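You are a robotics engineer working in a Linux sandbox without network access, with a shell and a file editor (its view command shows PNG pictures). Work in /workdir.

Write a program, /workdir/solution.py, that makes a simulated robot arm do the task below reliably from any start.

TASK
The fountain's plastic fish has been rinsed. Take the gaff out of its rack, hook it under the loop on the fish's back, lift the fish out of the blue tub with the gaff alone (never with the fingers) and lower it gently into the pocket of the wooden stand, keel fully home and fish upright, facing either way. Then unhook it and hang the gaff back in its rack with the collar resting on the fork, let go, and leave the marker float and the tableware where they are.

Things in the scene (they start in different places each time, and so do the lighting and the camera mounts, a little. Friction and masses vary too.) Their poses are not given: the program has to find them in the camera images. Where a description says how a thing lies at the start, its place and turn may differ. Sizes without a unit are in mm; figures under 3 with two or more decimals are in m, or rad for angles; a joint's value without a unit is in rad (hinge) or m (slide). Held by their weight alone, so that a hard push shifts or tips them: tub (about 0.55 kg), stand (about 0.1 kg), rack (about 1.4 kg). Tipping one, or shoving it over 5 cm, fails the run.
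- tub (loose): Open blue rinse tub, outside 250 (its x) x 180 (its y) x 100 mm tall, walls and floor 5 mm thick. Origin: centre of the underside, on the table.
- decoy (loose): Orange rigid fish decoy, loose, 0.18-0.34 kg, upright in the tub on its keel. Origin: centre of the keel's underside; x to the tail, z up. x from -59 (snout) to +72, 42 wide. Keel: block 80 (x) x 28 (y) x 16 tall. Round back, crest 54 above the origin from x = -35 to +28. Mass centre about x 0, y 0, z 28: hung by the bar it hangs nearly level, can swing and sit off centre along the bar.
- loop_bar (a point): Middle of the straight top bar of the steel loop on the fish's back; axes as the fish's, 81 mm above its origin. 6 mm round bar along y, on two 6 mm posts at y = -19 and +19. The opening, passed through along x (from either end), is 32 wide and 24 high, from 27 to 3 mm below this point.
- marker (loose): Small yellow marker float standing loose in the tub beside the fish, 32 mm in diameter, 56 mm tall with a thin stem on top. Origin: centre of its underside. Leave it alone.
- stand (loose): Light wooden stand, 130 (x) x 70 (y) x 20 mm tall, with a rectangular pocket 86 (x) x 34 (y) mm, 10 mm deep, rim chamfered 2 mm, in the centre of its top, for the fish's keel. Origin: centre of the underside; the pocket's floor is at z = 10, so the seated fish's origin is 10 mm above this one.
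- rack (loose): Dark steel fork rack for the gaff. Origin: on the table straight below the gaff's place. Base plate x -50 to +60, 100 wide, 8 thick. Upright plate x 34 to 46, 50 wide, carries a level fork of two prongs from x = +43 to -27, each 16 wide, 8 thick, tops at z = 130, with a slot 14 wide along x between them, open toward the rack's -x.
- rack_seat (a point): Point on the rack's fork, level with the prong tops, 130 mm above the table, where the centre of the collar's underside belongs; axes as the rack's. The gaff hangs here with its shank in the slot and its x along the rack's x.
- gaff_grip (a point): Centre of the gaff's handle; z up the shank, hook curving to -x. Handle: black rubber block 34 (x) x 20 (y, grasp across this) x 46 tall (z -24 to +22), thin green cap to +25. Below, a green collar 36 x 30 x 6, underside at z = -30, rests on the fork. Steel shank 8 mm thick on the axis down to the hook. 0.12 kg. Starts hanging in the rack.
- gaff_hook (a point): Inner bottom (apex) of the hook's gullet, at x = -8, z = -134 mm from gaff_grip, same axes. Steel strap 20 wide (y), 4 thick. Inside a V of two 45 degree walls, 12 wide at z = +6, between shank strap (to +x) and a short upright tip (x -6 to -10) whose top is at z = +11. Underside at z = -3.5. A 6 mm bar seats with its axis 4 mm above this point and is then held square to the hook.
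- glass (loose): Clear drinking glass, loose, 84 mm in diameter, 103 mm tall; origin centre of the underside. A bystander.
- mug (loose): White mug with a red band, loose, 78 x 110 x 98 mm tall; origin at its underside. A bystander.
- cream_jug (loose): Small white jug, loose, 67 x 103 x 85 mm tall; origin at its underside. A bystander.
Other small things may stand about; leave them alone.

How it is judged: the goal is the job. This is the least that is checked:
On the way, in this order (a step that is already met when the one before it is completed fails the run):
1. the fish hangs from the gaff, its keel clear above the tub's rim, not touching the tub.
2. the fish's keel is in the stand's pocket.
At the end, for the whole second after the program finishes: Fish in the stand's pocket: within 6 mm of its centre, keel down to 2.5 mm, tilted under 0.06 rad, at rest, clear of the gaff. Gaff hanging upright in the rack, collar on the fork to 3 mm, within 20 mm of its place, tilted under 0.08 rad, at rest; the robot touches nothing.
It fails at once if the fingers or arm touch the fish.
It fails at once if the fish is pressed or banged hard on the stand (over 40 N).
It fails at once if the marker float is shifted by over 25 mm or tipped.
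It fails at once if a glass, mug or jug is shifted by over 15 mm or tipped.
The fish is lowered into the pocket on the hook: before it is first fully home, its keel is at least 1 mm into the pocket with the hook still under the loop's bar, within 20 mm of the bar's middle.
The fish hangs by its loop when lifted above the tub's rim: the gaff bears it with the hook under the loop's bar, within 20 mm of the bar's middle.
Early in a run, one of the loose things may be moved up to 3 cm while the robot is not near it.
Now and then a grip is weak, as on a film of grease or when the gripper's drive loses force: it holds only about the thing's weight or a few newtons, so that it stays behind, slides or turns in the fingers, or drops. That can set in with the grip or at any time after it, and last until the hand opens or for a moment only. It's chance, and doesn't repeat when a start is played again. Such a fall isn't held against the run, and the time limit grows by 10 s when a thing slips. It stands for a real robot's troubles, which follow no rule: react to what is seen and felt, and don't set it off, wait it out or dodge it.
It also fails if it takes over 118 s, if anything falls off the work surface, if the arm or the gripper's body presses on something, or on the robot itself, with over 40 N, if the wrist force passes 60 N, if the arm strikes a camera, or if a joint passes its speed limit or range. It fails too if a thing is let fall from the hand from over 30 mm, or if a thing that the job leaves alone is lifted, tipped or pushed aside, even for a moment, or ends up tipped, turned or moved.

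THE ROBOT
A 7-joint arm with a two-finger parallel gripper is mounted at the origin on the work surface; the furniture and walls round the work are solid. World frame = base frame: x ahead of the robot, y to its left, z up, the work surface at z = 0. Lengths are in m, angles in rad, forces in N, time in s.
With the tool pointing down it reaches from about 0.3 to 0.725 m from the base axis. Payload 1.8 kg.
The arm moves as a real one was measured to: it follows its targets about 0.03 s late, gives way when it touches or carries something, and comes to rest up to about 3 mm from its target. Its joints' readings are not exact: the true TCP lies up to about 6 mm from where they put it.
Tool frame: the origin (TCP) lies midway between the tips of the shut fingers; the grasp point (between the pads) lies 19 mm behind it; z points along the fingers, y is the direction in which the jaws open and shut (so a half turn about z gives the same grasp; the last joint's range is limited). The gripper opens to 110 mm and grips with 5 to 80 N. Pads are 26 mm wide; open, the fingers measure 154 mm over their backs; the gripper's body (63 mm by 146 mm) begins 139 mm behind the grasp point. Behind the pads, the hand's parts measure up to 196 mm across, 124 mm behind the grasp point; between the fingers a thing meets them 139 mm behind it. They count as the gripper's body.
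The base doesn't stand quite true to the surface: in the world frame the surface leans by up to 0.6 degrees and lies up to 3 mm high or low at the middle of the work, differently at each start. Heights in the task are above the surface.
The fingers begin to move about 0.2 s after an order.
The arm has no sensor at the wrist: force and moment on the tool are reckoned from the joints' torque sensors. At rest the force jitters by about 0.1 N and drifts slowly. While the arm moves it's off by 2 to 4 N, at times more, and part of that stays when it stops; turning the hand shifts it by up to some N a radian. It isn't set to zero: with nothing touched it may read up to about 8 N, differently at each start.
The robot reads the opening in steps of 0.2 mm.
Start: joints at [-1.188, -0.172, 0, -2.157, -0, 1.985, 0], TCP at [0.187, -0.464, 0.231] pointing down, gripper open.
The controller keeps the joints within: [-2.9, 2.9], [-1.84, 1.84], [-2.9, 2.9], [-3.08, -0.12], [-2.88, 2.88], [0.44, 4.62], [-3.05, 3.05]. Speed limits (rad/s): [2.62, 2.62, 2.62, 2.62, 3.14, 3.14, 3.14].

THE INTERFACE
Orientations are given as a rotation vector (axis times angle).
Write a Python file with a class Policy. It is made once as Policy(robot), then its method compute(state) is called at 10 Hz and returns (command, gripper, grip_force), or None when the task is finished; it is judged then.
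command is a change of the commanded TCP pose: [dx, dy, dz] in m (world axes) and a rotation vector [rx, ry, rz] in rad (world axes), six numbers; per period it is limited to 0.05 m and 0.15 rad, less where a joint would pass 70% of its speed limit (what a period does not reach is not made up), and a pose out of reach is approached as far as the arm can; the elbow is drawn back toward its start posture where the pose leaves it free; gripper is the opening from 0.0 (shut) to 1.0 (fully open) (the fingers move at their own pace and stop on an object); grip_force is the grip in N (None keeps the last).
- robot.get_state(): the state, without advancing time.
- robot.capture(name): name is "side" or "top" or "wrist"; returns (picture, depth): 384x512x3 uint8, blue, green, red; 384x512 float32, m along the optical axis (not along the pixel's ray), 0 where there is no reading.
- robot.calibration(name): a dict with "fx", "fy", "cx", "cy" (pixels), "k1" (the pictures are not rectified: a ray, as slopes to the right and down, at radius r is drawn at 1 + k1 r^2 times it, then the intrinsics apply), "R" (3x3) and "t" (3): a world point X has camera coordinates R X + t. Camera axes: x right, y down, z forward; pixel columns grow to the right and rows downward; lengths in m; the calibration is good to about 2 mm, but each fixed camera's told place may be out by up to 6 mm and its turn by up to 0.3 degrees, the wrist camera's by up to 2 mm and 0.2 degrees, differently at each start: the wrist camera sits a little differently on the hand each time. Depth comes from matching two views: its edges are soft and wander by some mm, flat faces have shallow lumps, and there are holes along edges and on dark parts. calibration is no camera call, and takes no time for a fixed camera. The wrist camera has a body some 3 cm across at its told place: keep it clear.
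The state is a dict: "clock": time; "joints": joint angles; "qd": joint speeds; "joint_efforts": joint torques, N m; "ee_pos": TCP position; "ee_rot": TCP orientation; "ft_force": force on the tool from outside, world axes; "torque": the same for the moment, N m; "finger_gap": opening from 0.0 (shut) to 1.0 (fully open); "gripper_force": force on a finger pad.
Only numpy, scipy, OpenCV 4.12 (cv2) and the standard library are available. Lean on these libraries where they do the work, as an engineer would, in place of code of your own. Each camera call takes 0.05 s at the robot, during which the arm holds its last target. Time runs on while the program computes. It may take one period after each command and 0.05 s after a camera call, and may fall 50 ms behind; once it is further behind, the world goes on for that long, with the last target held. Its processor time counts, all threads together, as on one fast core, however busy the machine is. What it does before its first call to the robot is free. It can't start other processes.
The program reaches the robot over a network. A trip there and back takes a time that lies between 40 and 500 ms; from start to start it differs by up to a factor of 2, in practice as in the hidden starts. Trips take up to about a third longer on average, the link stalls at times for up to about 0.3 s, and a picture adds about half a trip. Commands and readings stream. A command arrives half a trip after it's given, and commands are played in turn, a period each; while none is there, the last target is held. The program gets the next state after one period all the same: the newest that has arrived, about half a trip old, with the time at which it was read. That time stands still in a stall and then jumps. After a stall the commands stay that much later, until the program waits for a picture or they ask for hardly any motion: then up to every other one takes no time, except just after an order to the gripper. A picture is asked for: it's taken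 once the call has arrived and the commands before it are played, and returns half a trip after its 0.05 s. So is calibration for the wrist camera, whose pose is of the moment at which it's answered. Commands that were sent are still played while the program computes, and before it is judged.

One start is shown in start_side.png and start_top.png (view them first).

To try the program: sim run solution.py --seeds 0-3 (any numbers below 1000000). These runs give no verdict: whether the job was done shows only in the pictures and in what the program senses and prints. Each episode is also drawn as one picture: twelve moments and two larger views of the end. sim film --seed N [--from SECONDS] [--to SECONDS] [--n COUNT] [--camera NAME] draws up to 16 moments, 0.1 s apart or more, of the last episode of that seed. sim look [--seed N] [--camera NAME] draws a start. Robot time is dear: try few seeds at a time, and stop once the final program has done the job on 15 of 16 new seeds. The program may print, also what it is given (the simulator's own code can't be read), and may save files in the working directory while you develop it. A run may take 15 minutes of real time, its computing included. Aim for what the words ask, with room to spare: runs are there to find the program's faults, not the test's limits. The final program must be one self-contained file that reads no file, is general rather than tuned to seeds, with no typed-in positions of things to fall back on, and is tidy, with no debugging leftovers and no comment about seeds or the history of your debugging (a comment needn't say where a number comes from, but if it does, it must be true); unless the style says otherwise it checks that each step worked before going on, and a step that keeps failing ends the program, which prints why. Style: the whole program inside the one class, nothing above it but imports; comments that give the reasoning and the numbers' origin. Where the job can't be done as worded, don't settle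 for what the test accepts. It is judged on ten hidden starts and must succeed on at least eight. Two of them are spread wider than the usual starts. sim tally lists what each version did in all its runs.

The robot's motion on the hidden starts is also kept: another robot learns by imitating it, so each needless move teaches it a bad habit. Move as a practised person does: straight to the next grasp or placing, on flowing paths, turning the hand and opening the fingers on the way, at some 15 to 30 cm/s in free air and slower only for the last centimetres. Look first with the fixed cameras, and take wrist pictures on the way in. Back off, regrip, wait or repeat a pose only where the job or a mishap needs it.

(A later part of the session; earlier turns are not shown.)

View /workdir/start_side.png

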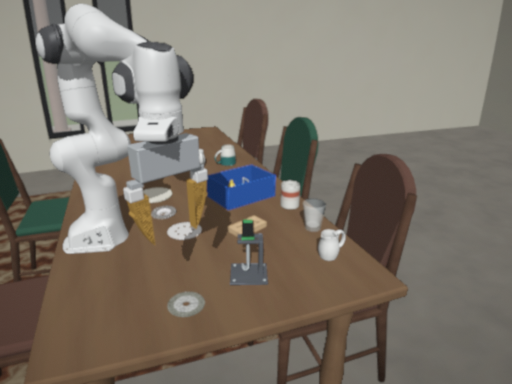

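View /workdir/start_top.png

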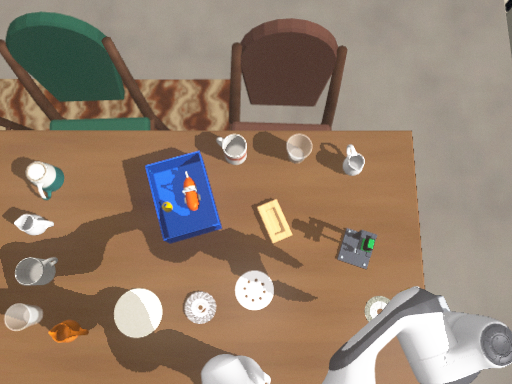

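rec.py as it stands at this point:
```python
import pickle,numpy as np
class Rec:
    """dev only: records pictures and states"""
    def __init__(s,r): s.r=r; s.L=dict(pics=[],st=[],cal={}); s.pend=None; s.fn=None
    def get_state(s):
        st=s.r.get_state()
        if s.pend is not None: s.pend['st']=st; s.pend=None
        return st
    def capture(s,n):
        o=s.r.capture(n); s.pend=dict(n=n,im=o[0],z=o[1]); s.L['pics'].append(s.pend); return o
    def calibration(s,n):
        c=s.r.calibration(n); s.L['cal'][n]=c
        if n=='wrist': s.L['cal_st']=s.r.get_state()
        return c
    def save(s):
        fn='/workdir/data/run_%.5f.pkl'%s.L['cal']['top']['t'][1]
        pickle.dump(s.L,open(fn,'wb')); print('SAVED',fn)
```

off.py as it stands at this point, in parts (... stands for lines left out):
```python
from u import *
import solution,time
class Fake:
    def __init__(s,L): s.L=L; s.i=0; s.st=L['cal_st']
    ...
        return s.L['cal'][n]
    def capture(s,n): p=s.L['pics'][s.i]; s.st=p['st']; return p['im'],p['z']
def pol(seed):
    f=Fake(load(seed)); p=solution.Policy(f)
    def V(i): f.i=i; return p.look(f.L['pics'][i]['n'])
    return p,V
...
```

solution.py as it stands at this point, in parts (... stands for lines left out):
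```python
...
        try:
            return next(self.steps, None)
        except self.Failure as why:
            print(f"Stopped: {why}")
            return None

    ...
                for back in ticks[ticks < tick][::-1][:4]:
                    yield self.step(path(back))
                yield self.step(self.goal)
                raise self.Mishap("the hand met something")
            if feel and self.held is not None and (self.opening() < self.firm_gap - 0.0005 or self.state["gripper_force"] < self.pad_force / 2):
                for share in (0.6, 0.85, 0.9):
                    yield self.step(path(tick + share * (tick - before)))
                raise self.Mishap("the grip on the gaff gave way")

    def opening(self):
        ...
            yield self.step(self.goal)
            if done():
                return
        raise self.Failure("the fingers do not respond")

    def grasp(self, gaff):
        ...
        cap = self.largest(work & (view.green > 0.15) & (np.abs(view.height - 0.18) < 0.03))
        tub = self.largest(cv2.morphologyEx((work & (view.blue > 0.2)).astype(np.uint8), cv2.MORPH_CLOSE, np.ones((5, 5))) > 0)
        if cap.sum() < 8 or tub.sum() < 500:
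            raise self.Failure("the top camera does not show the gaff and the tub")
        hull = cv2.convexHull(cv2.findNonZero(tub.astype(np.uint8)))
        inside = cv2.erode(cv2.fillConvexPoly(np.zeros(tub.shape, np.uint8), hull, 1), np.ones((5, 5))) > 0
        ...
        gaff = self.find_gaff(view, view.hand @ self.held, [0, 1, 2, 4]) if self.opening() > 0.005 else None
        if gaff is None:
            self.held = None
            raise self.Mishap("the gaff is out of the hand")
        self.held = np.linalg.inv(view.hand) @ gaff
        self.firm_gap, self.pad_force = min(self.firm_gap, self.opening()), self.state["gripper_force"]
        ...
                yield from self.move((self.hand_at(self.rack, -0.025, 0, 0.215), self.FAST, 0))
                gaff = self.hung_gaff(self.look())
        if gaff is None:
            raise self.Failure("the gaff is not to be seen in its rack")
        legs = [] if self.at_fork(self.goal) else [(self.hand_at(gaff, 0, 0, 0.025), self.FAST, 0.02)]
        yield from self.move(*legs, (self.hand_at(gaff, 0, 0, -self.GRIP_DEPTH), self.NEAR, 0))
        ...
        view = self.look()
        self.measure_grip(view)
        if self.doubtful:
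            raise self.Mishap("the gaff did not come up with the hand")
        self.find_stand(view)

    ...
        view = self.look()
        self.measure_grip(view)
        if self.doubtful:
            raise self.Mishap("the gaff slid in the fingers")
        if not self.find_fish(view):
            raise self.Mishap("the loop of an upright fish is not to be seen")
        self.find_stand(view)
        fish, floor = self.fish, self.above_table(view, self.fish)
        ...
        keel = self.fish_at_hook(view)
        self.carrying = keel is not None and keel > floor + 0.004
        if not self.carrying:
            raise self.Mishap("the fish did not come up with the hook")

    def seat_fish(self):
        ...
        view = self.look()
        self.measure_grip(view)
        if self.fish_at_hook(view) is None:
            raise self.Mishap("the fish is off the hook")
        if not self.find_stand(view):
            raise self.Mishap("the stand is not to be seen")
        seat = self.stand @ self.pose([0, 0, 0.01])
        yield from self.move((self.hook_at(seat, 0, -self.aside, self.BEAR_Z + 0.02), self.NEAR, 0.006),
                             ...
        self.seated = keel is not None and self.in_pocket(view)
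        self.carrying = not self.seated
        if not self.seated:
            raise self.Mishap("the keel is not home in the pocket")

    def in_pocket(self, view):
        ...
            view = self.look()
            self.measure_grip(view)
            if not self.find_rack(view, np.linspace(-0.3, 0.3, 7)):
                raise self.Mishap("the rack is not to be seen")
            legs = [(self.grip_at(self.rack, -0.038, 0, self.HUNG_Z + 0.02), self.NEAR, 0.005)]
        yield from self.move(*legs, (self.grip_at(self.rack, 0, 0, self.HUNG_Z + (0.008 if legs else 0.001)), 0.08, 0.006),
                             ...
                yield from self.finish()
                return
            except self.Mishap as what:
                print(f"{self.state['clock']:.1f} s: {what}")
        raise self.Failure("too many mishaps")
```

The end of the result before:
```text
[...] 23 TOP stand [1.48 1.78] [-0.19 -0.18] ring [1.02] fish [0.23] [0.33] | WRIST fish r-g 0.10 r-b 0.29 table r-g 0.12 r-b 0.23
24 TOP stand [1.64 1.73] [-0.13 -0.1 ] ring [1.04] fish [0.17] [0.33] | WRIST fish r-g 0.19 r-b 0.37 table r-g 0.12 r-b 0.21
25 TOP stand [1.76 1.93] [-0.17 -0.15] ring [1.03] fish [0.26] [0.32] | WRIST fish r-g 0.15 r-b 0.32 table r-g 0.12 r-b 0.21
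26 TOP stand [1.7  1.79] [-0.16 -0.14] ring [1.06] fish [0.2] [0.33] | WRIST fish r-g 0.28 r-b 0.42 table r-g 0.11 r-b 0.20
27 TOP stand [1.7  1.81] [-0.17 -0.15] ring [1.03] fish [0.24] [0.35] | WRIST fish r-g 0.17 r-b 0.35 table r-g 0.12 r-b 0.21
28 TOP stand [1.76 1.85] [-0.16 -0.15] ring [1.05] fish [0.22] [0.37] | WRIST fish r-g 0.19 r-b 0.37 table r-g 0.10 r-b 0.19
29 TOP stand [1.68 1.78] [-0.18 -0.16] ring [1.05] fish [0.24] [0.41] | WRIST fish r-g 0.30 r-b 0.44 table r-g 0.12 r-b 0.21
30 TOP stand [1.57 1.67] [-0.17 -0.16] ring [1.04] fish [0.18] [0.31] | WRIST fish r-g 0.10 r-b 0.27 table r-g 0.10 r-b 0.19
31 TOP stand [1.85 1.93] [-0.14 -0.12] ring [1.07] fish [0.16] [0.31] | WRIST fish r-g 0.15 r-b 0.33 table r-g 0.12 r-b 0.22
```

```bash
cd /workdir; cp solution.py v1.py; cat > solution.py <<'E'
from collections import Counter
from itertools import product
from types import SimpleNamespace

import cv2
import numpy as np
from scipy import ndimage, optimize, stats
from scipy.spatial.transform import Rotation, Slerp


class Policy:
    """Gaff the fish out of the tub, seat it in the stand and hang the gaff up again.

    The top camera says roughly where things are. The fits are tighter than that (3 mm a side for
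    the keel and for the shank), so each is measured again by the wrist camera on the way in. One
    picture shows both the gaff and its target, so errors of the joints and of the camera's mount
    drop out. Heights come from depth; outlines come from colour, as depth edges wander.

    The job is a generator that yields one command a period. Poses are 4x4 matrices, lengths are
    in m, and sizes of things are those of the task description unless a comment says otherwise.
    """

    PERIOD = 0.1
    FAST, CARRY, NEAR, SLOW = 0.28, 0.22, 0.10, 0.04  # m/s: free air, with the fish, closing in, fitting
    TURN_SPEED = 1.0  # rad/s, two thirds of what a command may ask for
    GRIP_FORCE = 60.0  # gaff and fish weigh up to 4.5 N and swing 134 mm below the pads
    FULL_GAP = 0.110
    OPEN_GAP = 0.055  # 17 mm to spare on each side of the handle

    HOOK = np.array([-0.008, 0.0, -0.134])  # the hook's apex, from the handle's centre
    CAP_Z = 0.025  # top of the green cap, likewise
    HUNG_Z = 0.160  # handle's centre in the rack: fork at 130 mm, collar 30 mm under the centre
    GRIP_DEPTH = 0.020  # fingertips below the handle's centre, which is 4 mm short of the collar

    # Heights above the keel's underside.
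    BAR_Z = 0.081
    CREST_Z = 0.054
    AXIS_Z = 0.033  # axis of the round body: the crest less half of the 42 mm width
    BEAR_Z = 0.077  # the apex when it bears the bar, whose axis seats 4 mm above it
    THREAD_Z = 0.0625  # the apex when the hook (-3.5 to +11 mm) is midway in the loop (54 to 78 mm)
    CLEAR_X = 0.021  # with the apex this far from the bar, the hook's tip passes it by 8 mm

    class Failure(Exception):
        """The job cannot go on."""

    class Mishap(Exception):
        """A step went wrong, but may be put right."""

    def __init__(self, robot):
        cv2.setNumThreads(1)
        self.robot = robot
        self.state = robot.get_state()
        self.start_joints = self.state["joints"]
        self.cameras = {}
        self.view = None  # the last wrist picture, for as long as the hand has not moved
        self.goal = self.hand()  # where the commands so far take the hand
        self.gap = self.FULL_GAP
        self.rack = self.fish = self.stand = None  # latest known poses
        self.table = 0.0  # z of the table under the hand
        self.held = None  # the gaff's pose in the hand
        self.firm_gap = self.pad_force = None  # what the grip felt like when last seen
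        self.poor_grip = False  # not fit to lift the fish with
        self.hung_turn = 0.0  # the gaff's turn in the fork
        self.aside = 0.0  # how far off centre the fish hangs along its bar
        self.carrying = self.seated = False
        self.steps = self.job()

    def compute(self, state):
        self.state = state
        try:
            return next(self.steps, None)
        except self.Failure as why:
            print(f"Stopped: {why}")
            return None

    # ---- The job

    def job(self):
        self.survey()
        self.camera("wrist")  # its mount is asked for now, while the arm is quite still
        mishaps = Counter()
        while True:
            try:
                if mishaps:
                    yield from self.recover()
                if not self.seated:
                    if self.held is None:
                        yield from self.take_gaff()
                    if not self.carrying:
                        yield from self.hook_fish()
                    yield from self.seat_fish()
                if self.held is not None:
                    yield from self.hang_gaff()
                yield from self.finish()
                return
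            except self.Mishap as what:
                print(f"{self.state['clock']:.1f} s: {what}")
                mishaps[str(what)] += 1
                if mishaps[str(what)] > 4:
                    raise self.Failure(f"time after time, {what}")

    def take_gaff(self):
        """Grip the handle and raise the collar 12 mm; a gaff that stays behind is still on the fork."""
        self.gap = self.OPEN_GAP
        around_handle = self.at_fork(self.goal)
        if not around_handle:
            # From 25 mm short of the gaff the cap shows clear of the fingers, which pass 30 mm over it.
            yield from self.move((self.hand_at(self.gaff_place(), -0.025, 0, 0.055), self.FAST))
        gaff = self.find_hung_gaff(self.look())
        if gaff is None:
            raise self.Mishap("the gaff is not to be seen in its rack")
        legs = [] if around_handle else [(self.hand_at(gaff, 0, 0, self.CAP_Z), self.FAST, 0.02)]
        yield from self.move(*legs, (self.hand_at(gaff, 0, 0, -self.GRIP_DEPTH), self.NEAR))
        yield from self.grasp(self.pose([0, 0, -self.GRIP_DEPTH], [np.pi, 0, 0]))
        yield from self.move((self.pose([0, 0, 0.012]) @ self.goal, self.NEAR), feel=False)
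        view = self.look_at_grip()
        if self.poor_grip:
            raise self.Mishap("the gaff did not come up with the hand")
        self.find_stand(view)  # in case it has been moved and happens to be in the picture
        if self.hung_turn:
            self.hung_turn = 0.0
            yield from self.move((self.grip_at(self.gaff_place(), 0, 0, 0.012), self.FAST))

    def hook_fish(self):
        """Scoop the hook over the bar, down behind it and under it, and raise the fish 14 mm."""
        # 125 mm up, the hook clears the tub's rim; 30 mm short, the collar does not hide the loop.
        yield from self.move(*self.way_out(), (self.hook_at(self.fish, -0.03, 0, 0.125), self.FAST))
        view = self.look_at_grip()
        if self.poor_grip:
            raise self.Mishap("the gaff slid in the fingers")
        if not self.find_fish(view):
            raise self.Mishap("the loop of an upright fish is not to be seen")
        self.find_stand(view)
        floor = self.above_table(view, self.fish)
        yield from self.move((self.hook_at(self.fish, self.CLEAR_X, 0, self.BAR_Z + 0.027), self.CARRY, 0.018),
                             (self.hook_at(self.fish, self.CLEAR_X, 0, self.THREAD_Z), self.NEAR, 0.006),
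                             (self.hook_at(self.fish, 0, 0, self.THREAD_Z), self.SLOW, 0.004),
                             (self.hook_at(self.fish, 0, 0, self.BEAR_Z + 0.014), self.SLOW))
        view = self.look_at_grip()
        self.carrying = self.find_fish_at_hook(view) and self.above_table(view, self.fish) > floor + 0.004
        if not self.carrying:
            raise self.Mishap("the fish did not come up with the hook")

    def seat_fish(self):
        """Carry the fish over the rim and lower it into the pocket until the hook is 6 mm slack."""
        if self.apart(self.fish, self.stand) > 0.05:
            # The keel travels some 30 mm over the rim and the tableware. It comes down a little
            # short of the stand, so that the stand's far end shows beyond the fish.
            rise = max(self.table + 0.132 - self.fish[2, 3], 0)
            yield from self.move((self.keel_at(self.fish, 0, rise), self.CARRY, 0.035),
                                 (self.keel_at(self.stand, -0.02, 0.132), self.CARRY, 0.05),
                                 (self.keel_at(self.stand, -0.008, 0.048), self.CARRY))
        else:
            yield from self.move((self.keel_at(self.fish, 0, self.table + 0.048 - self.fish[2, 3]), self.SLOW))
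        view = self.look_at_grip()
        if not self.find_fish_at_hook(view):
            raise self.Mishap("the fish is off the hook")
        if not self.find_stand(view):
            raise self.Mishap("the stand is not to be seen")
        seat = self.stand @ self.pose([0, 0, 0.010])
        yield from self.move((self.keel_at(seat, 0, 0.02), self.NEAR, 0.006),
                             (self.keel_at(seat, 0, -0.006), 0.75 * self.SLOW), feel=False)
        view = self.look_at_grip()
        self.find_stand(view)
        # A keel that is home is 10 mm above the table; one caught on the rim is up to 20 mm.
        self.seated = (self.find_fish_at_hook(view) and self.apart(self.fish, self.stand) < 0.006
                       and self.above_table(view, self.fish) < 0.0125)
        if not self.seated:
            raise self.Mishap("the keel is not home in the pocket")
        self.carrying = False

    def hang_gaff(self):
        """Bring the shank in through the slot's open end, set the collar down and let go."""
        legs = []
        gaff = self.goal @ self.held
        if not self.at_fork(gaff):
            if self.apart(gaff, self.rack) > 0.09 or gaff[2, 3] > self.table + 0.23:
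                # The hook stays 20 mm higher than the rack until it is in front of the prongs.
                legs = self.way_out() + [(self.fork_at(-0.07, 0.124), self.FAST, 0.04)]
            yield from self.move(*legs, (self.fork_at(-0.062, 0.03), self.FAST))
            if not self.find_rack(self.look_at_grip()):
                raise self.Mishap("the rack is not to be seen")
            legs = [(self.fork_at(-0.04, 0.02), self.NEAR, 0.005), (self.fork_at(0, 0.008), self.NEAR, 0.006)]
        yield from self.move(*legs, (self.fork_at(0, 0), self.SLOW), feel=False)
        yield from self.release()

    def finish(self):
        """Lift the fingers 25 mm clear of the cap and see that the gaff hangs in its place."""
        yield from self.move((self.hand_at(self.gaff_place(), 0, 0, 0.05), self.CARRY))
        gaff = self.find_hung_gaff(self.look())
        if gaff is None or self.apart(gaff, self.gaff_place()) > 0.01:
            raise self.Mishap("the gaff does not hang in its place")
        print("Done: the fish is in the stand and the gaff is in its rack.")

    def way_out(self):
        """Legs that take the gaff out of the fork or the loop, and up over whatever stands about."""
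        gaff = self.goal @ self.held
        if self.at_fork(gaff):
            # The hook is wider than the slot, so the shank has to leave past the prongs' tips.
            return [(self.fork_at(-0.052, 0.035), 0.15, 0.015), (self.fork_at(-0.057, 0.124), self.FAST, 0.05)]
        hook = self.apply(gaff, self.HOOK)
        x, y, z = self.apply(np.linalg.inv(self.fish), hook)
        if -0.01 < x < self.CLEAR_X - 0.004 and abs(y) < 0.02 and z < self.BAR_Z:
            return [(self.hook_at(self.fish, x, y / 2, self.THREAD_Z), self.SLOW, 0.004),
                    (self.hook_at(self.fish, self.CLEAR_X, 0, self.THREAD_Z), self.SLOW, 0.006),
                    (self.hook_at(self.fish, self.CLEAR_X, 0, 0.138), self.CARRY, 0.035)]
        rise = self.table + 0.145 - hook[2]
        return [(self.pose([0, 0, rise]) @ self.goal, self.CARRY, 0.03)] if rise > 0.025 else []

    def gaff_place(self):
        return self.rack @ self.pose([0, 0, self.HUNG_Z], [0, 0, self.hung_turn])

    def at_fork(self, T):
        x, y, z = self.apply(np.linalg.inv(self.rack), T[:3, 3])
        return abs(x) < 0.04 and abs(y) < 0.01 and z < self.HUNG_Z + 0.032

    # ---- After a mishap

    def recover(self):
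        """Get back to a state from which the job can go on."""
        if self.held is None:
            yield from self.fetch_gaff()
            if self.seated:
                yield from self.take_gaff()  # to hang it squarely
            return
        view = self.view or self.look_at_grip()
        if self.carrying:
            # A fish that still hangs is carried on. If a poor grip has let it down on the stand's
            # top or the tub's floor, it is left there while the grip is renewed.
            self.carrying = self.find_fish_at_hook(view)
            support = 0.02 if self.apart(self.fish, self.stand) < 0.1 else 0.005
            if self.poor_grip and self.above_table(view, self.fish) < support + 0.003:
                self.carrying = False
        if self.poor_grip and not self.carrying:
            yield from self.hang_gaff()  # only in the rack can the gaff be let go and stay upright

    def fetch_gaff(self):
        """Find the gaff that the hand has lost and, unless it is on the fork, put it there."""
        yield from self.release(self.FULL_GAP)
        if self.carrying:
            self.carrying = False
            self.fish = self.pose([*self.goal[:2, 3], self.table], [0, 0, self.yaw(self.goal)])
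        view = self.look()
        if self.find_hung_gaff(view) is not None:
            return
        spot = self.find_green(view)
        if spot is None:
            spot = self.find_green(self.look("top"))
        if spot is None:
            spot = self.level(self.goal, -0.06)[:3, 3]  # hidden from both cameras: under the arm
        # From 220 mm up and 90 mm short, the whole gaff shows ahead of or between the fingers.
        self.gap = self.FULL_GAP
        yield from self.move((self.hand_at(self.pose([*spot[:2], self.table]), -0.09, 0, 0.22), self.FAST))
        view = self.look()
        gaff = self.find_fallen_gaff(view)
        if gaff is None:
            raise self.Mishap("the fallen gaff is not to be seen")
        grip, self.hung_turn = self.choose_pick_up(view, gaff)
        hand, back = gaff @ grip, self.pose([0, 0, -0.07])
        self.gap = self.OPEN_GAP
        above = self.pose([0, 0, max(self.table + 0.16 - (hand @ back)[2, 3], 0.01)]) @ hand @ back
        yield from self.move(*self.swing(self.goal, above), (hand @ back, self.CARRY, 0.03), (hand, self.NEAR))
        yield from self.grasp(np.linalg.inv(grip))
        # The handle rises to 290 mm before the hook, 138 mm from it, is turned down.
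        raised = self.pose([0, 0, self.table + 0.29 - gaff[2, 3]]) @ hand
        yield from self.move((raised, self.CARRY, 0.05), *self.swing(raised, self.fork_at(-0.075, 0.13)),
                             (self.fork_at(-0.07, 0.05), self.CARRY), feel=False)
        self.look_at_grip()
        yield from self.hang_gaff()
        away = self.pose([0, 0, 0.03]) @ self.goal @ back
        yield from self.move((away, self.CARRY, 0.02), *self.swing(away, self.hand_at(self.gaff_place(), -0.025, 0, 0.07)))

    def choose_pick_up(self, view, gaff):
        """A grip (the hand in the gaff's frame) and a turn in the fork that the arm can manage.

        A lying gaff has to be turned through a right angle. Gripping it aslant shares that turn
        between picking it up and hanging it, so that the hand never has to lie level.
        """
        scene = view.points[view.height < 0.19]
        scene = scene[self.gaff_distance(self.apply(np.linalg.inv(gaff), scene)) > 0.007]
        options = []
        for side, slant, depth in product(np.arange(4) * np.pi / 2, np.radians([0, 30, 45, 60, 70]), (0.008, 0.002, -0.003)):
            # The camera is kept on the cap's side, from where it can measure the grip.
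            grip = self.pose(rotvec=[0, 0, side]) @ self.pose(rotvec=[0, -slant, 0]) @ self.pose([0, 0, -depth], [np.pi, 0, 0])
            lean = np.arccos(-(gaff @ grip)[2, 2])
            if lean < 0.95:
                options.append((lean ** 2 + slant ** 2 - 30 * depth, grip))
        for _, grip in sorted(options, key=lambda option: option[0]):
            hand = gaff @ grip
            x, y, z = self.apply(np.linalg.inv(hand), scene).T
            # Each part with some mm to spare. The fingers thicken toward their roots.
            fingers = (np.abs(x) < 0.015) & (np.abs(y) < self.OPEN_GAP / 2 + 0.008 - 0.3 * z) & (z < 0.002) & (z > -0.14)
            body = (x > -0.045) & (x < 0.1) & (np.abs(y) < 0.105) & (z < -0.135)
            if (fingers | body).sum() > 10 or self.joints_for(hand) is None:
                continue
            for turn in (0.0, -np.pi / 2, np.pi / 2):
                places = [self.rack @ self.pose([x, 0, self.HUNG_Z], [0, 0, turn]) @ grip for x in (0, -0.075)]
                if all(self.joints_for(place) is not None for place in places):
                    return grip, turn
        raise self.Failure("the gaff has fallen where the hand cannot pick it up")

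    def swing(self, start, end):
        """Legs along a straight line that turn the hand the way round which the joints allow."""
        first, last = self.joints_for(start), self.joints_for(end)
        if first is None or last is None:
            return [(end, self.FAST, 0.03)]
        legs = []
        for share in (0.25, 0.5, 0.75):
            T = self.hand_for(first + share * (last - first))
            T[:3, 3] = (start + share * (end - start))[:3, 3]
            legs.append((T, self.FAST, 0.1))
        return legs + [(end, self.FAST, 0.03)]

    @staticmethod
    def hand_for(joints):
        """Forward kinematics: a Franka arm's DH table, the last length matched to the reported TCP."""
        T = np.eye(4)
        for q, a, d, twist in zip(joints, (0, 0, 0, 0.0825, -0.0825, 0, 0.088),
                                  (0.333, 0, 0.316, 0, 0.384, 0, 0.3483), (0, -1, 1, 1, -1, 1, 1)):
            c, s, straight = np.cos(q), np.sin(q), 1 - abs(twist)
            T = T @ [[c, -s, 0, a], [s * straight, c * straight, -twist, -twist * d],
                     [s * twist, c * twist, straight, straight * d], [0, 0, 0, 1]]
        return T

    def joints_for(self, T):
        """Joints well inside their ranges that put the hand at T, or None."""
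        low = np.array([-2.7, -1.6, -2.7, -2.9, -2.6, 0.6, -2.95])
        high = np.array([2.7, 1.6, 2.7, -0.6, 2.6, 4.4, 2.95])

        def error(joints):
            # The light pull on the third joint stands for the controller's pull on the elbow.
            return np.r_[(self.hand_for(joints) - T)[:3].ravel(), 0.01 * joints[2]]

        guess = np.array(self.start_joints)
        guess[0] = np.arctan2(T[1, 3], T[0, 3])
        guess[6] = (guess[0] - self.yaw(T) + np.pi) % (2 * np.pi) - np.pi
        fit = optimize.least_squares(error, np.clip(guess, low, high), bounds=(low, high), ftol=1e-3, max_nfev=30)
        return fit.x if np.abs(fit.fun[:-1]).max() < 0.002 else None

    # ---- The grip

    def opening(self):
        return self.state["finger_gap"] * self.FULL_GAP

    def await_fingers(self, done):
        for _ in range(30):
            yield self.step(self.goal)
            if done():
                return
        raise self.Failure("the fingers do not respond")

    def grasp(self, held):
        width = np.abs(held[1, :2]) @ [0.034, 0.020]
        self.gap = 0.0
        yield from self.await_fingers(lambda: self.opening() < width or self.state["gripper_force"] > self.GRIP_FORCE / 2)
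        self.held, self.firm_gap = held, self.FULL_GAP

    def release(self, gap=OPEN_GAP):
        self.gap, self.held = gap, None
        yield from self.await_fingers(lambda: self.opening() > 0.042)

    def slipping(self):
        """The drive has lost force, or the fingers, which give more near their tips, close further."""
        return self.held is not None and (self.state["gripper_force"] < self.pad_force / 2
                                          or self.opening() < self.firm_gap - 0.0005)

    def look_at_grip(self):
        """Take a wrist picture, and measure from it how the gaff sits in the hand."""
        view = self.look()
        if self.opening() < 0.005:
            self.held = None
            raise self.Mishap("the gaff is out of the hand")
        # The pads leave it free to shift, and to pitch, which shows only in the straight grip.
        gaff = self.find_gaff(view, view.hand @ self.held, [0, 1, 2, 4] if self.held[0, 0] > 0.9 else [0, 1, 2])
        if gaff is None:
            self.view = None
            raise self.Mishap("the gaff cannot be made out in the hand")
        self.held = np.linalg.inv(view.hand) @ gaff
        self.firm_gap, self.pad_force = min(self.firm_gap, self.opening()), self.state["gripper_force"]
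        slid, pitched = self.held[2, 3] + self.GRIP_DEPTH, abs(self.held[0, 2])
        self.poor_grip = slid > 0.008 or pitched > 0.08 or self.pad_force < self.GRIP_FORCE / 2
        return view

    # ---- Poses

    @staticmethod
    def pose(position=(0, 0, 0), rotvec=(0, 0, 0)):
        T = np.eye(4)
        T[:3, :3] = Rotation.from_rotvec(rotvec).as_matrix()
        T[:3, 3] = position
        return T

    @staticmethod
    def apply(T, points):
        return np.asarray(points) @ T[:3, :3].T + T[:3, 3]

    @staticmethod
    def yaw(T):
        return np.arctan2(T[1, 0], T[0, 0])

    @staticmethod
    def apart(A, B):
        return np.linalg.norm((A - B)[:2, 3])

    def hand(self):
        return self.pose(self.state["ee_pos"], self.state["ee_rot"])

    def level(self, T, x=0.0, y=0.0, z=0.0):
        """An upright frame at a point of T, heading as T does."""
        return self.pose(self.apply(T, [x, y, z]), [0, 0, self.yaw(T)])

    def hand_at(self, T, x, y, z):
        """The hand, pointing down, with its fingertips at a point of T."""
        return self.level(T, x, y, z) @ self.pose(rotvec=[np.pi, 0, 0])

    def grip_at(self, T, x, y, z):
        """The hand that holds the gaff upright with its handle at a point of T."""
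        return self.level(T, x, y, z) @ np.linalg.inv(self.held)

    def hook_at(self, T, x, y, z):
        """Likewise with the hook's apex at a point of T."""
        return self.grip_at(self.level(T, x, y, z), *-self.HOOK)

    def keel_at(self, T, x, z):
        """Likewise with the hanging fish's keel at a point of T."""
        return self.hook_at(T, x, -self.aside, z + self.BEAR_Z)

    def fork_at(self, x, z):
        """Likewise with the gaff x along the slot from its place and z above it."""
        return self.grip_at(self.rack @ self.pose([x, 0, self.HUNG_Z + z], [0, 0, self.hung_turn]), 0, 0, 0)

    # ---- Moving

    def step(self, goal):
        shift = goal[:3, 3] - self.goal[:3, 3]
        turn = Rotation.from_matrix(goal[:3, :3] @ self.goal[:3, :3].T).as_rotvec()
        self.goal, self.view = goal, None
        return np.r_[shift, turn], self.gap / self.FULL_GAP, self.GRIP_FORCE

    def move(self, *legs, feel=True):
        """Flow through legs (pose, speed, rounding of its corner) and stop at the last (pose, speed).

        With feel, a slipping grip cuts the move short. Without, as when setting down, it goes on.
        """
        path, ticks = self.plan(legs)
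        force = self.state["ft_force"]
        for before, tick in zip(ticks, ticks[1:]):
            yield self.step(path(tick))
            # 15 N is well over the load (4.5 N) plus the reading's error in motion (4 N).
            if np.linalg.norm(self.state["ft_force"]) > np.linalg.norm(force) + 15:
                for back in ticks[ticks < tick][::-1][:4]:  # the reading is some periods old
                    yield self.step(path(back))
                yield self.step(self.goal)
                raise self.Mishap("the hand met something")
            if feel and self.slipping():
                for share in (0.6, 0.85, 0.9):  # brake gently, so as not to shake the gaff out
                    yield self.step(path(tick + share * (tick - before)))
                raise self.Mishap("the grip on the gaff gave way")

    def plan(self, legs):
        """The hand's pose as a function of the distance along the legs, and that distance by period."""
        corners = np.array([self.goal] + [leg[0] for leg in legs])
        turns = Rotation.from_matrix(corners[:, :3, :3])
        # Turning counts as a fourth coordinate, so that one speed limit covers both.
        angles = (turns[1:] * turns[:-1].inv()).magnitude()
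        swept = np.r_[0, np.cumsum(angles * self.FAST / self.TURN_SPEED + 1e-6)]
        nodes = np.c_[corners[:, :3, 3], swept]
        spans = np.diff(nodes, axis=0)
        lengths = np.linalg.norm(spans, axis=1)

        # Straight pieces, joined by parabolas.
        u = np.linspace(0, 1, 41)[1:, None]
        points, limit = [nodes[:1]], [[0.0]]
        for i, (_, speed, rounding) in enumerate(legs[:-1]):
            start, corner = points[-1][-1], nodes[i + 1]
            enter = corner - spans[i] * min(rounding / lengths[i], 0.49)
            leave = corner + spans[i + 1] * min(rounding / lengths[i + 1], 0.49)
            points += [start + u * (enter - start), (1 - u) ** 2 * enter + 2 * u * (1 - u) * corner + u ** 2 * leave]
            limit += [np.full(len(u), speed), np.linspace(speed, legs[i + 1][1], len(u))]
        start = points[-1][-1]
        points = np.vstack(points + [start + u * (nodes[-1] - start)])
        limit = np.concatenate(limit + [np.full(len(u), legs[-1][1])])

        # The quickest speed profile within the accelerations, which are kept low in fitting moves
        # because the arm overshoots sharp corners. At 0.7 m/s^2 the fish swings out by 4 degrees.
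        accel = np.interp(limit, [self.SLOW, self.FAST], [0.25, 0.7])
        ds = np.linalg.norm(np.diff(points, axis=0), axis=1)
        heading = np.diff(points, axis=0) / ds[:, None]
        bend = 2 * np.linalg.norm(np.diff(heading, axis=0), axis=1) / (ds[1:] + ds[:-1])
        v2 = np.minimum(limit ** 2, accel * np.r_[0, 1 / (bend + 1e-9), 0])
        ramp = np.r_[0, np.cumsum(2 * accel[1:] * ds)]
        v2 = np.minimum.accumulate(v2 - ramp) + ramp
        v2 = np.minimum.accumulate((v2 + ramp)[::-1])[::-1] - ramp
        v = np.sqrt(np.maximum(v2, 1e-14))
        s, t = np.r_[0, np.cumsum(ds)], np.r_[0, np.cumsum(2 * ds / (v[1:] + v[:-1]))]
        ticks = np.interp(np.linspace(0, t[-1], int(t[-1] / self.PERIOD) + 2), t, s)
        slerp = Slerp(swept, turns)

        def path(distance):
            point = [np.interp(distance, s, column) for column in points.T]
            return self.pose(point[:3], slerp(min(point[3], swept[-1])).as_rotvec())

        return path, np.convolve(np.r_[0, ticks, s[-1]], [0.5, 0.5], "valid")  # softens the jerk

    # ---- Pictures

    def camera(self, name):
        if name not in self.cameras:
            c = self.robot.calibration(name)
            K = np.array([[c["fx"], 0, c["cx"]], [0, c["fy"], c["cy"]], [0, 0, 1]])
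            pixels = np.dstack(np.meshgrid(np.arange(512), np.arange(384))).astype(np.float32)
            slopes = cv2.undistortPoints(pixels.reshape(-1, 1, 2), K, np.array([c["k1"], 0, 0, 0]))
            rays = cv2.convertPointsToHomogeneous(slopes).reshape(384, 512, 3)
            mount = np.linalg.inv(np.vstack([np.c_[c["R"], c["t"]], [0, 0, 0, 1]]))
            if name == "wrist":
                self.state = self.robot.get_state()
                mount = np.linalg.inv(self.hand()) @ mount
            self.cameras[name] = SimpleNamespace(K=K, k1=c["k1"], rays=rays, mount=mount)
        return self.cameras[name]

    def look(self, name="wrist"):
        """A picture as world points, heights above the table, and colour measures."""
        camera = self.camera(name)
        picture, depth = self.robot.capture(name)
        self.state = self.robot.get_state()
        # All commands have been played by now. Planning on from where the arm really came to rest
        # takes out its sag.
        self.goal = self.hand()
        eye = self.goal @ camera.mount if name == "wrist" else camera.mount
        points = cv2.transform(camera.rays * depth[..., None], eye[:3])

        # Shares of the total hardly change in shadow. As read from pictures, warm is about 0.2 on
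        # the table, mostly over 0.3 on the fish, near 0 on steel and below -0.2 on the tub.
        b, g, r = cv2.split(picture.astype(np.float32))
        total = b + g + r + 10
        warm = (r - b) / total

        wood = points[::6, ::6][((depth > 0) & (warm > 0.05))[::6, ::6]]
        A, plane = np.c_[wood[:, :2], np.ones(len(wood))], np.zeros(3)
        for band in (0.025, 0.008, 0.004, 0.003):
            near = np.abs(wood[:, 2] - A @ plane) < band
            plane = np.linalg.lstsq(A[near], wood[near, 2], rcond=None)[0]
        height = cv2.transform(points, np.array([[-plane[0], -plane[1], 1, -plane[2]]]))
        height[depth == 0] = np.nan
        view = SimpleNamespace(
            camera=camera, eye=eye, hand=self.goal, points=points, height=height, plane=plane,
            nearest=cv2.erode(np.where(depth > 0, depth, np.float32(9)), np.ones((7, 7))),
            light=total / 765, warm=warm, green=(g - np.maximum(r, b)) / total,
            excess_green=(g - (r + b) / 2) / 255)  # not a share, so its edges against black stay put
        if name == "wrist":
            self.view, self.table = view, plane @ [*self.goal[:2, 3], 1]
        return view

    def project(self, view, points):
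        """Pixels and depths of world points."""
        local = self.apply(np.linalg.inv(view.eye), points)
        slopes = local[..., :2] / local[..., 2:]
        slopes *= 1 + view.camera.k1 * np.minimum((slopes ** 2).sum(-1, keepdims=True), 2)
        return slopes * view.camera.K.diagonal()[:2] + view.camera.K[:2, 2], local[..., 2]

    def sample(self, view, image, points, order=1):
        pixels = self.project(view, points)[0]
        return ndimage.map_coordinates(image, [pixels[..., 1], pixels[..., 0]], order=order, mode="nearest")

    def visible(self, view, points, margin):
        """Whether points are in the picture, with nothing more than the margin in front of them."""
        pixels, depth = self.project(view, points)
        inside = ((pixels > 0) & (pixels < [511, 383])).all(-1)
        return inside & (self.sample(view, view.nearest, points, 0) > depth - margin)

    def fall(self, view, image, lines):
        """How far the image falls within 2 mm, about an edge's blur, along lines of points 0.2 mm apart."""
        return -10 * ndimage.gaussian_filter1d(self.sample(view, image, lines), 4, order=1, mode="nearest")

    def on_table(self, view, xy, yaw, height=0.0):
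        """A frame that leans as the table does."""
        a, b, _ = view.plane
        return self.pose([*xy, view.plane @ [*xy, 1] + height], [b, -a, 0]) @ self.pose(rotvec=[0, 0, yaw])

    @staticmethod
    def above_table(view, T):
        return T[2, 3] - view.plane @ [*T[:2, 3], 1]

    @staticmethod
    def flatten(view, mask, height):
        """World x and y of pixels whose height above the table is known."""
        rays = view.camera.rays[mask] @ view.eye[:3, :3].T
        normal, origin = np.r_[-view.plane[:2], 1], view.eye[:3, 3]
        reach = (view.plane[2] + height - origin @ normal) / (rays @ normal)
        return (origin + rays * reach[:, None])[:, :2]

    @staticmethod
    def largest(mask):
        count, labels, boxes, _ = cv2.connectedComponentsWithStats(mask.astype(np.uint8))
        return labels == 1 + boxes[1:, cv2.CC_STAT_AREA].argmax() if count > 1 else mask

    @staticmethod
    def long_axis(points):
        """Heading of the points' longest extent, taking the end that points ahead of the robot."""
        (xx, xy), (_, yy) = np.cov(points.T)
        return 0.5 * np.arctan2(2 * xy, xx - yy)

    @staticmethod
    def work_area(view):
        """Pixels of the table and what is on it, around the arm's reach."""
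        reach = np.linalg.norm(view.points[..., :2], axis=-1)
        return (reach > 0.2) & (reach < 0.9) & (view.height > -0.02) & (view.height < 0.21)

    # ---- Fitting shapes

    @staticmethod
    def outline(x0, x1, half_y, z):
        """Rows of (point, outward normal) along a level rectangle, leaving out its corners."""
        corners = np.array([[x1, -half_y, z], [x1, half_y, z], [x0, half_y, z], [x0, -half_y, z]])
        points = corners + np.linspace(0.12, 0.88, 20)[:, None, None] * (np.roll(corners, -1, 0) - corners)
        normals = np.broadcast_to([[1, 0, 0], [0, 1, 0], [-1, 0, 0], [0, -1, 0]], points.shape)
        return np.concatenate([points, normals], -1).reshape(-1, 6)

    def adjust(self, T, free, misfit, scale):
        """Move T along its free axes (0-2 shifts, 3-5 turns) to the least misfit, discounting outliers."""
        def moved(values):
            change = np.zeros(6)
            change[free] = values
            return T @ self.pose(change[:3], change[3:])

        fit = optimize.least_squares(lambda values: misfit(np.linalg.inv(moved(values))) / scale, np.zeros(len(free)),
                                     loss="soft_l1", x_scale=np.repeat([0.01, 0.1], 3)[free], ftol=1e-4, max_nfev=15)
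        return moved(fit.x), np.abs(fit.fun) * scale

    def fit_edges(self, view, image, T, outline, free, reaches, contrast, face=None):
        """Draw an outline onto the edges where the image falls outward, searching within each reach.

        face is (world points, their z in T). Returns the pose and the share of the outline that
        was found within 1 mm, counted for the worse of the x and the y edges.
        """
        for reach in reaches:
            offsets = np.arange(-reach, reach + 1e-6, 0.0002)
            lines = self.apply(T, outline[:, None, :3] + outline[:, None, 3:] * offsets[:, None])
            fall = self.fall(view, image, lines)
            best = fall.argmax(1)
            good = ((fall.max(1) > contrast) & (best > 1) & (best < len(offsets) - 2)
                    & self.visible(view, lines[:, len(offsets) // 2], 0.05))
            if good.sum() < 12:
                return T, 0.0
            rays = lines[good, best[good]] - view.eye[:3, 3]
            points, normals = outline[good, :3], outline[good, 3:]

            def misfit(back):
                origin, local = self.apply(back, view.eye[:3, 3]), rays @ back[:3, :3].T
                hits = origin + local * ((points[:, 2] - origin[2]) / local[:, 2])[:, None]
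                across = ((hits - points) * normals).sum(1)
                return across if face is None else np.r_[across, self.apply(back, face[0])[:, 2] - face[1]]

            T, errors = self.adjust(T, free, misfit, 0.0003)
        good[good] = errors[:good.sum()] < 0.001
        return T, min(good[side].mean() for side in (outline[:, 3:] != 0).T if side.any())

    def match_heights(self, view, guess, levels, yaws):
        """Search 56 mm around the guess for rectangles (x0, x1, half width, height), later ones on top."""
        cell, half, span = 0.002, 40, 68
        low = view.height < max(level[3] for level in levels) + 0.01  # anything higher only hides the thing
        local = self.apply(np.linalg.inv(self.level(guess)), view.points[low])
        index = np.round(local[:, :2] / cell).astype(int) + span
        inside = ((index >= 0) & (index <= 2 * span)).all(1)
        grid = np.full((2 * span + 1,) * 2, np.nan, np.float32)
        np.fmax.at(grid, tuple(index[inside].T), view.height[low][inside])
        votes = [np.float32(np.where(np.abs(grid - z) < 0.004, 1, -1) * np.isfinite(grid)) for *_, z in levels]
        gx, gy = np.mgrid[-half:half + 1, -half:half + 1] * cell
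        found = []
        for yaw in yaws:
            x, y = np.cos(yaw) * gx + np.sin(yaw) * gy, np.cos(yaw) * gy - np.sin(yaw) * gx
            label = np.full(x.shape, -1)
            for i, (x0, x1, half_y, _) in enumerate(levels):
                label[(x > x0) & (x < x1) & (np.abs(y) < half_y)] = i
            scores = sum(cv2.matchTemplate(vote, np.float32(label == i), cv2.TM_CCORR) for i, vote in enumerate(votes))
            _, score, _, (column, row) = cv2.minMaxLoc(scores)
            found.append((score / (label >= 0).sum(), yaw, (row + half - span) * cell, (column + half - span) * cell))
        score, yaw, x, y = max(found)
        return self.on_table(view, self.level(guess, x, y)[:2, 3], self.yaw(guess) + yaw), score

    # ---- Finding the things

    def survey(self):
        """Rough poses of the rack, the fish and the stand, from the top camera (3 mm a pixel)."""
        view = self.look("top")
        work = self.work_area(view)

        cap = self.largest(work & (view.green > 0.15) & (view.height > 0.15))
        if cap.sum() < 8:
            raise self.Failure("the top camera does not show the gaff")
        centre = self.flatten(view, cap, self.HUNG_Z + self.CAP_Z).mean(0)
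        fork = view.points[work & (view.height > 0.11)][:, :2] - centre
        fork = fork[np.linalg.norm(fork, axis=1) < 0.06]
        yaw = self.long_axis(fork)
        if fork.mean(0) @ [np.cos(yaw), np.sin(yaw)] < 0:  # most of the fork is on the gaff's +x side
            yaw += np.pi
        self.rack, _ = self.fit_edges(view, -view.warm, self.on_table(view, centre, yaw),
                                      self.outline(-0.05, 0.06, 0.05, 0.008), [0, 1, 5], (0.015, 0.008), 0.04)

        # The fish is looked for only within the tub, as other things may be orange.
        tub = self.largest(ndimage.binary_closing(work & (view.warm < -0.15), iterations=2))
        inside = np.zeros(tub.shape, np.uint8)
        if tub.any():
            cv2.fillConvexPoly(inside, cv2.convexHull(cv2.findNonZero(tub.astype(np.uint8))), 1)
        fish = ndimage.binary_erosion(inside, iterations=3) & (view.warm > 0.2) & (view.green < -0.15)
        if fish.sum() < 50:
            raise self.Failure("the top camera does not show the fish in the tub")
        xy = self.flatten(view, fish, 0.005 + self.AXIS_Z)
        self.fish = self.on_table(view, xy.mean(0), self.long_axis(xy), 0.005)

        # The stand is wood that is lighter than the table or, where a shadow hides that, raised.
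        lighter = view.light > 1.35 * np.median(view.light[work])
        raised = cv2.medianBlur(np.nan_to_num(view.height), 5) > 0.011
        wood = ndimage.binary_fill_holes(work & (lighter | raised) & (view.warm > 0.06) & (view.height < 0.035))
        labels, _ = ndimage.label(ndimage.binary_opening(wood, np.ones((3, 3))))
        blobs = [self.flatten(view, labels == i, 0.02) for i in 1 + np.flatnonzero(np.bincount(labels.ravel())[1:] > 250)]
        if not blobs:
            raise self.Failure("the top camera does not show the stand")
        xy = min(blobs, key=lambda blob: np.abs(np.sort(cv2.minAreaRect(np.float32(blob))[1]) - [0.07, 0.13]).sum())
        self.stand = self.on_table(view, xy.mean(0), self.long_axis(xy))

    def find_rack(self, view):
        """By the heights of table, base, fork and slot; then by the grey base's outline on the wood."""
        levels = [(-0.06, 0.07, 0.06, 0), (-0.05, 0.06, 0.05, 0.008), (-0.027, 0.046, 0.024, 0.13), (-0.028, 0.034, 0.007, 0.008)]
        T, score = self.match_heights(view, self.rack, levels, np.linspace(-0.3, 0.3, 7))
        base = self.outline(*levels[1])
        eye = self.apply(np.linalg.inv(T), view.eye[:3, 3])
        base[((eye - base[:, :3]) * base[:, 3:]).sum(1) > 0, 2] = 0  # a side facing the camera ends at its foot
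        T, share = self.fit_edges(view, -view.warm, T, base, [0, 1, 5], (0.008, 0.003), 0.06)
        found = share > 0.2 and score > 0.12
        if found:
            self.rack = T
        return found

    def find_stand(self, view):
        """By the heights of table, top and pocket; then by the top's light outline, or else its step."""
        levels = [(-0.075, 0.075, 0.045, 0), (-0.065, 0.065, 0.035, 0.02), (-0.044, 0.044, 0.018, 0.01)]
        rough, score = self.match_heights(view, self.stand, levels, np.linspace(-0.42, 0.42, 13))
        if score < 0.12:
            return False
        for image in (view.light, np.nan_to_num(view.height).clip(0, 0.02) / 0.02):
            T, share = self.fit_edges(view, image, rough, self.outline(*levels[1]), [0, 1, 5], (0.005, 0.003), 0.06)
            if share > 0.17:  # the hand and the fish may hide more than half of the outline
                self.stand = T
                return True
        return False

    def find_gaff(self, view, guess, free):
        """The gaff from the cap's face and outline and, for the pitch, the collar's front edge."""
        local = self.apply(np.linalg.inv(guess), view.points) - [0, 0, self.CAP_Z]
        cap = self.largest((view.green > 0.1) & (np.linalg.norm(local, axis=-1) < 0.045))
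        face = view.points[ndimage.binary_erosion(ndimage.binary_fill_holes(cap), iterations=4) & cap]
        if len(face) < 50:
            return None
        collar = self.outline(-0.018, 0.018, 0.015, -0.024)
        # The cap measures 26 by 16 mm in the wrist pictures.
        outline = np.vstack([self.outline(-0.013, 0.013, 0.008, self.CAP_Z), collar[collar[:, 3] > 0]])
        T, share = self.fit_edges(view, view.excess_green, guess @ self.pose(np.median(local[cap], axis=0)), outline,
                                  free, (0.005, 0.002), 0.05, (face[::len(face) // 50], self.CAP_Z))
        return T if share > 0.3 else None

    def find_hung_gaff(self, view):
        """The gaff, if it hangs with its collar on the fork."""
        gaff = self.find_gaff(view, self.gaff_place(), [0, 1, 2, 5]) if self.find_rack(view) else None
        return gaff if gaff is not None and abs(self.above_table(view, gaff) - self.HUNG_Z) < 0.003 else None

    def find_green(self, view):
        """The middle of the largest green patch: on a lying gaff, its collar."""
        green = self.work_area(view) & (view.green > 0.15)
        patch = self.largest(ndimage.binary_closing(green, iterations=2)) & green
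        return np.median(view.points[patch], axis=0) if patch.sum() > 4 else None

    @staticmethod
    def gaff_distance(points):
        """Signed distance from points in the gaff's frame to its surface, modelled as boxes."""
        centres, halves = np.array([
            [[0, 0, 0], [17, 10, 24]],  # handle and cap
            [[0, 0, -27], [18, 15, 3]],  # collar
            [[0, 0, -72], [3.5, 3.5, 42]],  # shank
            [[0, 0, -121], [2, 10, 9]],  # strap
            [[-8, 0, -134], [7, 10, 3.5]],  # gullet
            [[-16, 0, -127], [2, 10, 4]],  # tip
        ]).transpose(1, 0, 2) / 1000
        beyond = np.abs(points[:, None] - centres) - halves
        return (np.linalg.norm(beyond.clip(0), axis=-1) + beyond.max(-1).clip(None, 0)).min(1)

    def find_fallen_gaff(self, view):
        """The pose of the gaff, however it lies."""
        collar = self.find_green(view)
        if collar is None:
            return None
        ray = collar - view.eye[:3, 3]
        collar = collar + 0.012 * ray / np.linalg.norm(ray)  # from its surface in toward the axis
        mask = ((np.abs(view.warm) < 0.1) | (view.green > 0.1)) & (view.height > 0.003)

        # Of all lines through the collar, the axis is the one that runs just under colourless
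        # surface, steel on one side and black on the other.
        angles = list(product(np.arange(0, 360, 3), np.arange(20, 160, 5)))
        turns = Rotation.from_euler("ZY", angles, degrees=True)
        along = np.r_[np.linspace(-0.1, -0.02, 12), np.linspace(0.012, 0.042, 6)]
        lines = collar + turns.apply([0, 0, 1])[:, None] * along[:, None]
        cover = self.project(view, lines)[1] - self.sample(view, view.nearest, lines, 0)
        hits = self.sample(view, ndimage.binary_dilation(mask, iterations=3), lines, 0)
        hits &= np.abs(cover - np.where(along > 0, 0.014, 0.004)) < 0.01
        hits &= (along < 0) | (self.sample(view, view.light, lines) < 0.3)
        scores = hits.sum(1)
        axis = self.pose(collar, turns[scores.argmax()].as_rotvec()) @ self.pose([0, 0, 0.027])

        # Fit the model to the surface near that line, starting from each quarter turn about it.
        points = view.points[ndimage.binary_erosion(mask)]
        x, y, z = self.apply(np.linalg.inv(axis), points).T
        points = points[(np.hypot(x, y) < 0.03) & (z > -0.15) & (z < 0.035)][::2]
        if len(points) < 150:
            return None
        fits = []
        for roll in np.arange(4) * np.pi / 2:
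            T = axis @ self.pose(rotvec=[0, 0, roll])
            for reach in (0.012, 0.005, 0.003):
                near = points[self.gaff_distance(self.apply(np.linalg.inv(T), points)) < reach]
                T, errors = self.adjust(T, list(range(6)), lambda back: self.gaff_distance(self.apply(back, near)), 0.001)
            fits.append(((errors < 0.0015).sum(), T))
        count, T = max(fits, key=lambda fit: fit[0])
        if count < 0.4 * len(points):
            return None
        fish = view.points[(view.warm > 0.3) & (view.green < -0.15) & (view.height > 0.045) & (view.height < 0.08)]
        if (np.linalg.norm(fish - self.apply(T, self.HOOK), axis=1) < 0.022).sum() > 20:
            raise self.Failure("the fallen gaff is caught on the fish")
        return T

    def fish_midline(self, view, T):
        """x and y in T of points midway between the fish's flanks, where both are plain to see."""
        x, y = np.mgrid[-0.04:0.046:0.002, 0.009:0.027:0.0002]
        rows, good, flanks = np.arange(len(x)), True, []
        for side in (1, -1):
            lines = self.apply(T, np.dstack([x, side * y, np.full(x.shape, self.AXIS_Z)]))
            fall = self.fall(view, view.warm, lines)
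            best = fall.argmax(1)
            good &= (fall.max(1) > 0.07) & self.visible(view, lines[rows, best], 0.035)
            flanks.append(side * y[0, best])
        good &= np.abs(flanks[0] - flanks[1] - 0.038) < 0.008  # 42 mm wide, tapering toward the ends
        return x[good, 0], np.mean(flanks, axis=0)[good]

    def find_fish(self, view):
        """A standing fish: height from its back, x from the loop's bar, y and heading from its flanks."""
        near = np.linalg.norm(view.points[..., :2] - self.fish[:2, 3], axis=-1) < 0.1
        body = near & (view.warm > 0.2) & (view.height > 0.028) & (view.height < 0.09)
        # Closing bridges the white band and the bar, but not the way to the marker float.
        body &= self.largest(ndimage.binary_closing(body | near & (np.abs(view.warm) < 0.1) & (np.abs(view.height - 0.07) < 0.025), iterations=2))
        if body.sum() < 300:
            return False
        floor = np.percentile(view.height[body], 90) - self.CREST_Z
        xy = self.flatten(view, body, floor + self.AXIS_Z)
        self.fish = T = self.on_table(view, xy.mean(0), self.long_axis(xy), floor)
        local = self.apply(np.linalg.inv(T), view.points[near & (np.abs(view.warm) < 0.1)])
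        bar = local[(np.abs(local - [0, 0, self.BAR_Z]) < [0.035, 0.02, 0.007]).all(1)]
        if len(bar) < 40:
            return False
        T = T @ self.pose([np.median(bar[:, 0]), 0, 0])
        x, y = self.fish_midline(view, T)
        if len(x) < 10:
            return False
        slope, offset, *_ = stats.theilslopes(y, x, method="joint")
        T = T @ self.pose([0, offset, 0], [0, 0, np.arctan(slope)])
        edges = self.outline(-0.003, 0.003, 0.016, self.BAR_Z)
        fine, share = self.fit_edges(view, -view.warm, T, edges[edges[:, 3] != 0], [0], (0.003,), 0.08)
        self.fish = fine if share > 0.5 else T
        return True

    def find_fish_at_hook(self, view):
        """The fish under the hook, which fixes its x and heading; its y and height are measured."""
        T = self.level(view.hand @ self.held, *self.HOOK) @ self.pose([0, 0, -self.BEAR_Z])
        x, y, z = self.apply(np.linalg.inv(T), view.points[view.height > 0.035]).T
        # The stretch of the round back that shows beyond the collar.
        back = (x > 0.014) & (x < 0.028) & (np.abs(y) < 0.028) & (np.abs(z - self.CREST_Z) < 0.022)
        if back.sum() < 100:
            return False
        back &= z > np.percentile(z[back], 90) - 0.008
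        radius, aside = self.CREST_Z - self.AXIS_Z, y[back].mean()
        rise = np.median(z[back] - np.sqrt(np.maximum(radius ** 2 - (y[back] - aside) ** 2, 0))) - self.AXIS_Z
        _, middle = self.fish_midline(view, T @ self.pose([0, aside, rise]))
        self.aside = aside + (np.median(middle) if len(middle) >= 5 else 0)
        self.fish = T @ self.pose([0, self.aside, rise])
        return True
E
cat > dev.py <<'E'
import sys; sys.path.insert(0,'/workdir')
import numpy as np, traceback, solution
from scipy.spatial.transform import Rotation
from rec import Rec
np.set_printoptions(suppress=True,linewidth=200)
inv=np.linalg.inv
class Log(solution.Policy):
    def dbg(self, name, *a):
        f = lambda T: (str((T[:3, 3] * 1e3).round(1)) + str((Rotation.from_matrix(T[:3, :3]).as_rotvec() * 1e3).round())) if np.ndim(T) == 2 else str(T if T is None else np.round(T*1, 4))
        print('%.1f' % self.state['clock'], name, *map(f, a))
    sh=0;sc=0;nm=0
    def fit_edges(s,*a): o=super().fit_edges(*a); s.sh=o[1]; return o
    def match_heights(s,*a): o=super().match_heights(*a); s.sc=o[1]; return o
    def fish_midline(s,*a): o=super().fish_midline(*a); s.nm=len(o[0]); s.md=np.median(o[1]) if s.nm else 0; return o
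    def find_rack(s,v): o=super().find_rack(v); s.dbg('rack',o,s.rack,s.sc,s.sh); return o
    def find_stand(s,v): o=super().find_stand(v); s.dbg('stand',o,s.stand,s.sc,s.sh); return o
    def find_fish(s,v): o=super().find_fish(v); s.dbg('fish',o,s.fish,s.above_table(v,s.fish),s.nm,s.sh); return o
    def find_fish_at_hook(s,v):
        o=super().find_fish_at_hook(v); s.dbg('hang',o,s.aside,s.md,s.nm,s.above_table(v,s.fish))
        if s.apart(s.fish,s.stand)<.02 and s.above_table(v,s.fish)<.025: s.dbg('SEAT',inv(s.stand)@s.fish)
        return o
    def find_gaff(s,v,g,f):
        T=super().find_gaff(v,g,f)
        if T is None: s.dbg('gaff NONE',s.sh)
        else: s.dbg('HUNG' if 5 in f else 'gaff',inv(v.hand)@T@s.pose(rotvec=[np.pi,0,0]),inv(s.rack)@T,s.sh)
        return T
    def find_fallen_gaff(s,v): T=super().find_fallen_gaff(v); s.dbg('FALLEN',T); return T
    def choose_pick_up(s,v,g): o=super().choose_pick_up(v,g); s.dbg('PICK',o[0][:3,2],o[0][:3,3],o[1],s.joints_for(g@o[0])); return o
class Policy(Log):
    def __init__(s,r): super().__init__(Rec(r))
    def compute(s,st):
        s.robot.L['st'].append((st,s.goal.copy(),np.zeros(0),s.gap))
        try: o=super().compute(st)
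        except Exception: print(traceback.format_exc()); o=None
        if o is None: s.robot.save()
        return o
    def look(s,n='wrist'):
        g=s.goal.copy(); v=super().look(n); s.robot.L['pics'][-1].update(err=(s.goal-g)[:3,3],held=s.held); return v
E
sed -i 's/import solution,time/import solution,time,dev/; s/p=solution.Policy(f)/p=dev.Log(f)/' off.py
cat > t3.py <<'E'
from off import *
for sd in [1,4,5,20,21,22,23,24,25,26,27,28,30,31]:
    p,V=pol(sd);p.survey();p.dbg('== %d'%sd,p.rack,p.fish,p.stand)
    p.find_hung_gaff(V(1));p.held=p.pose([0,0,-.02],[np.pi,0,0]);p.firm_gap=1
    def G(i): p.robot.i=i; return p.look_at_grip()
    p.find_stand(G(2));v=G(3);p.find_fish(v);p.find_stand(v)
    if sd==23: p.find_fish_at_hook(G(16));continue
    p.find_fish_at_hook(G(4))
    for i in(5,6): v=G(i);p.find_stand(v);p.find_fish_at_hook(v)
    p.find_rack(G(7));p.find_hung_gaff(V(8))
E
python3 t3.py > t3.log; for k in == fish hang rack NONE; do grep $k t3.log; done; grep stand t3.log | awk '{print $3,$(NF-1),$NF}' | paste - - - - - - - -;  grep -E 'gaff|HUNG' t3.log | awk '{print $NF}' | sort | head -3
```

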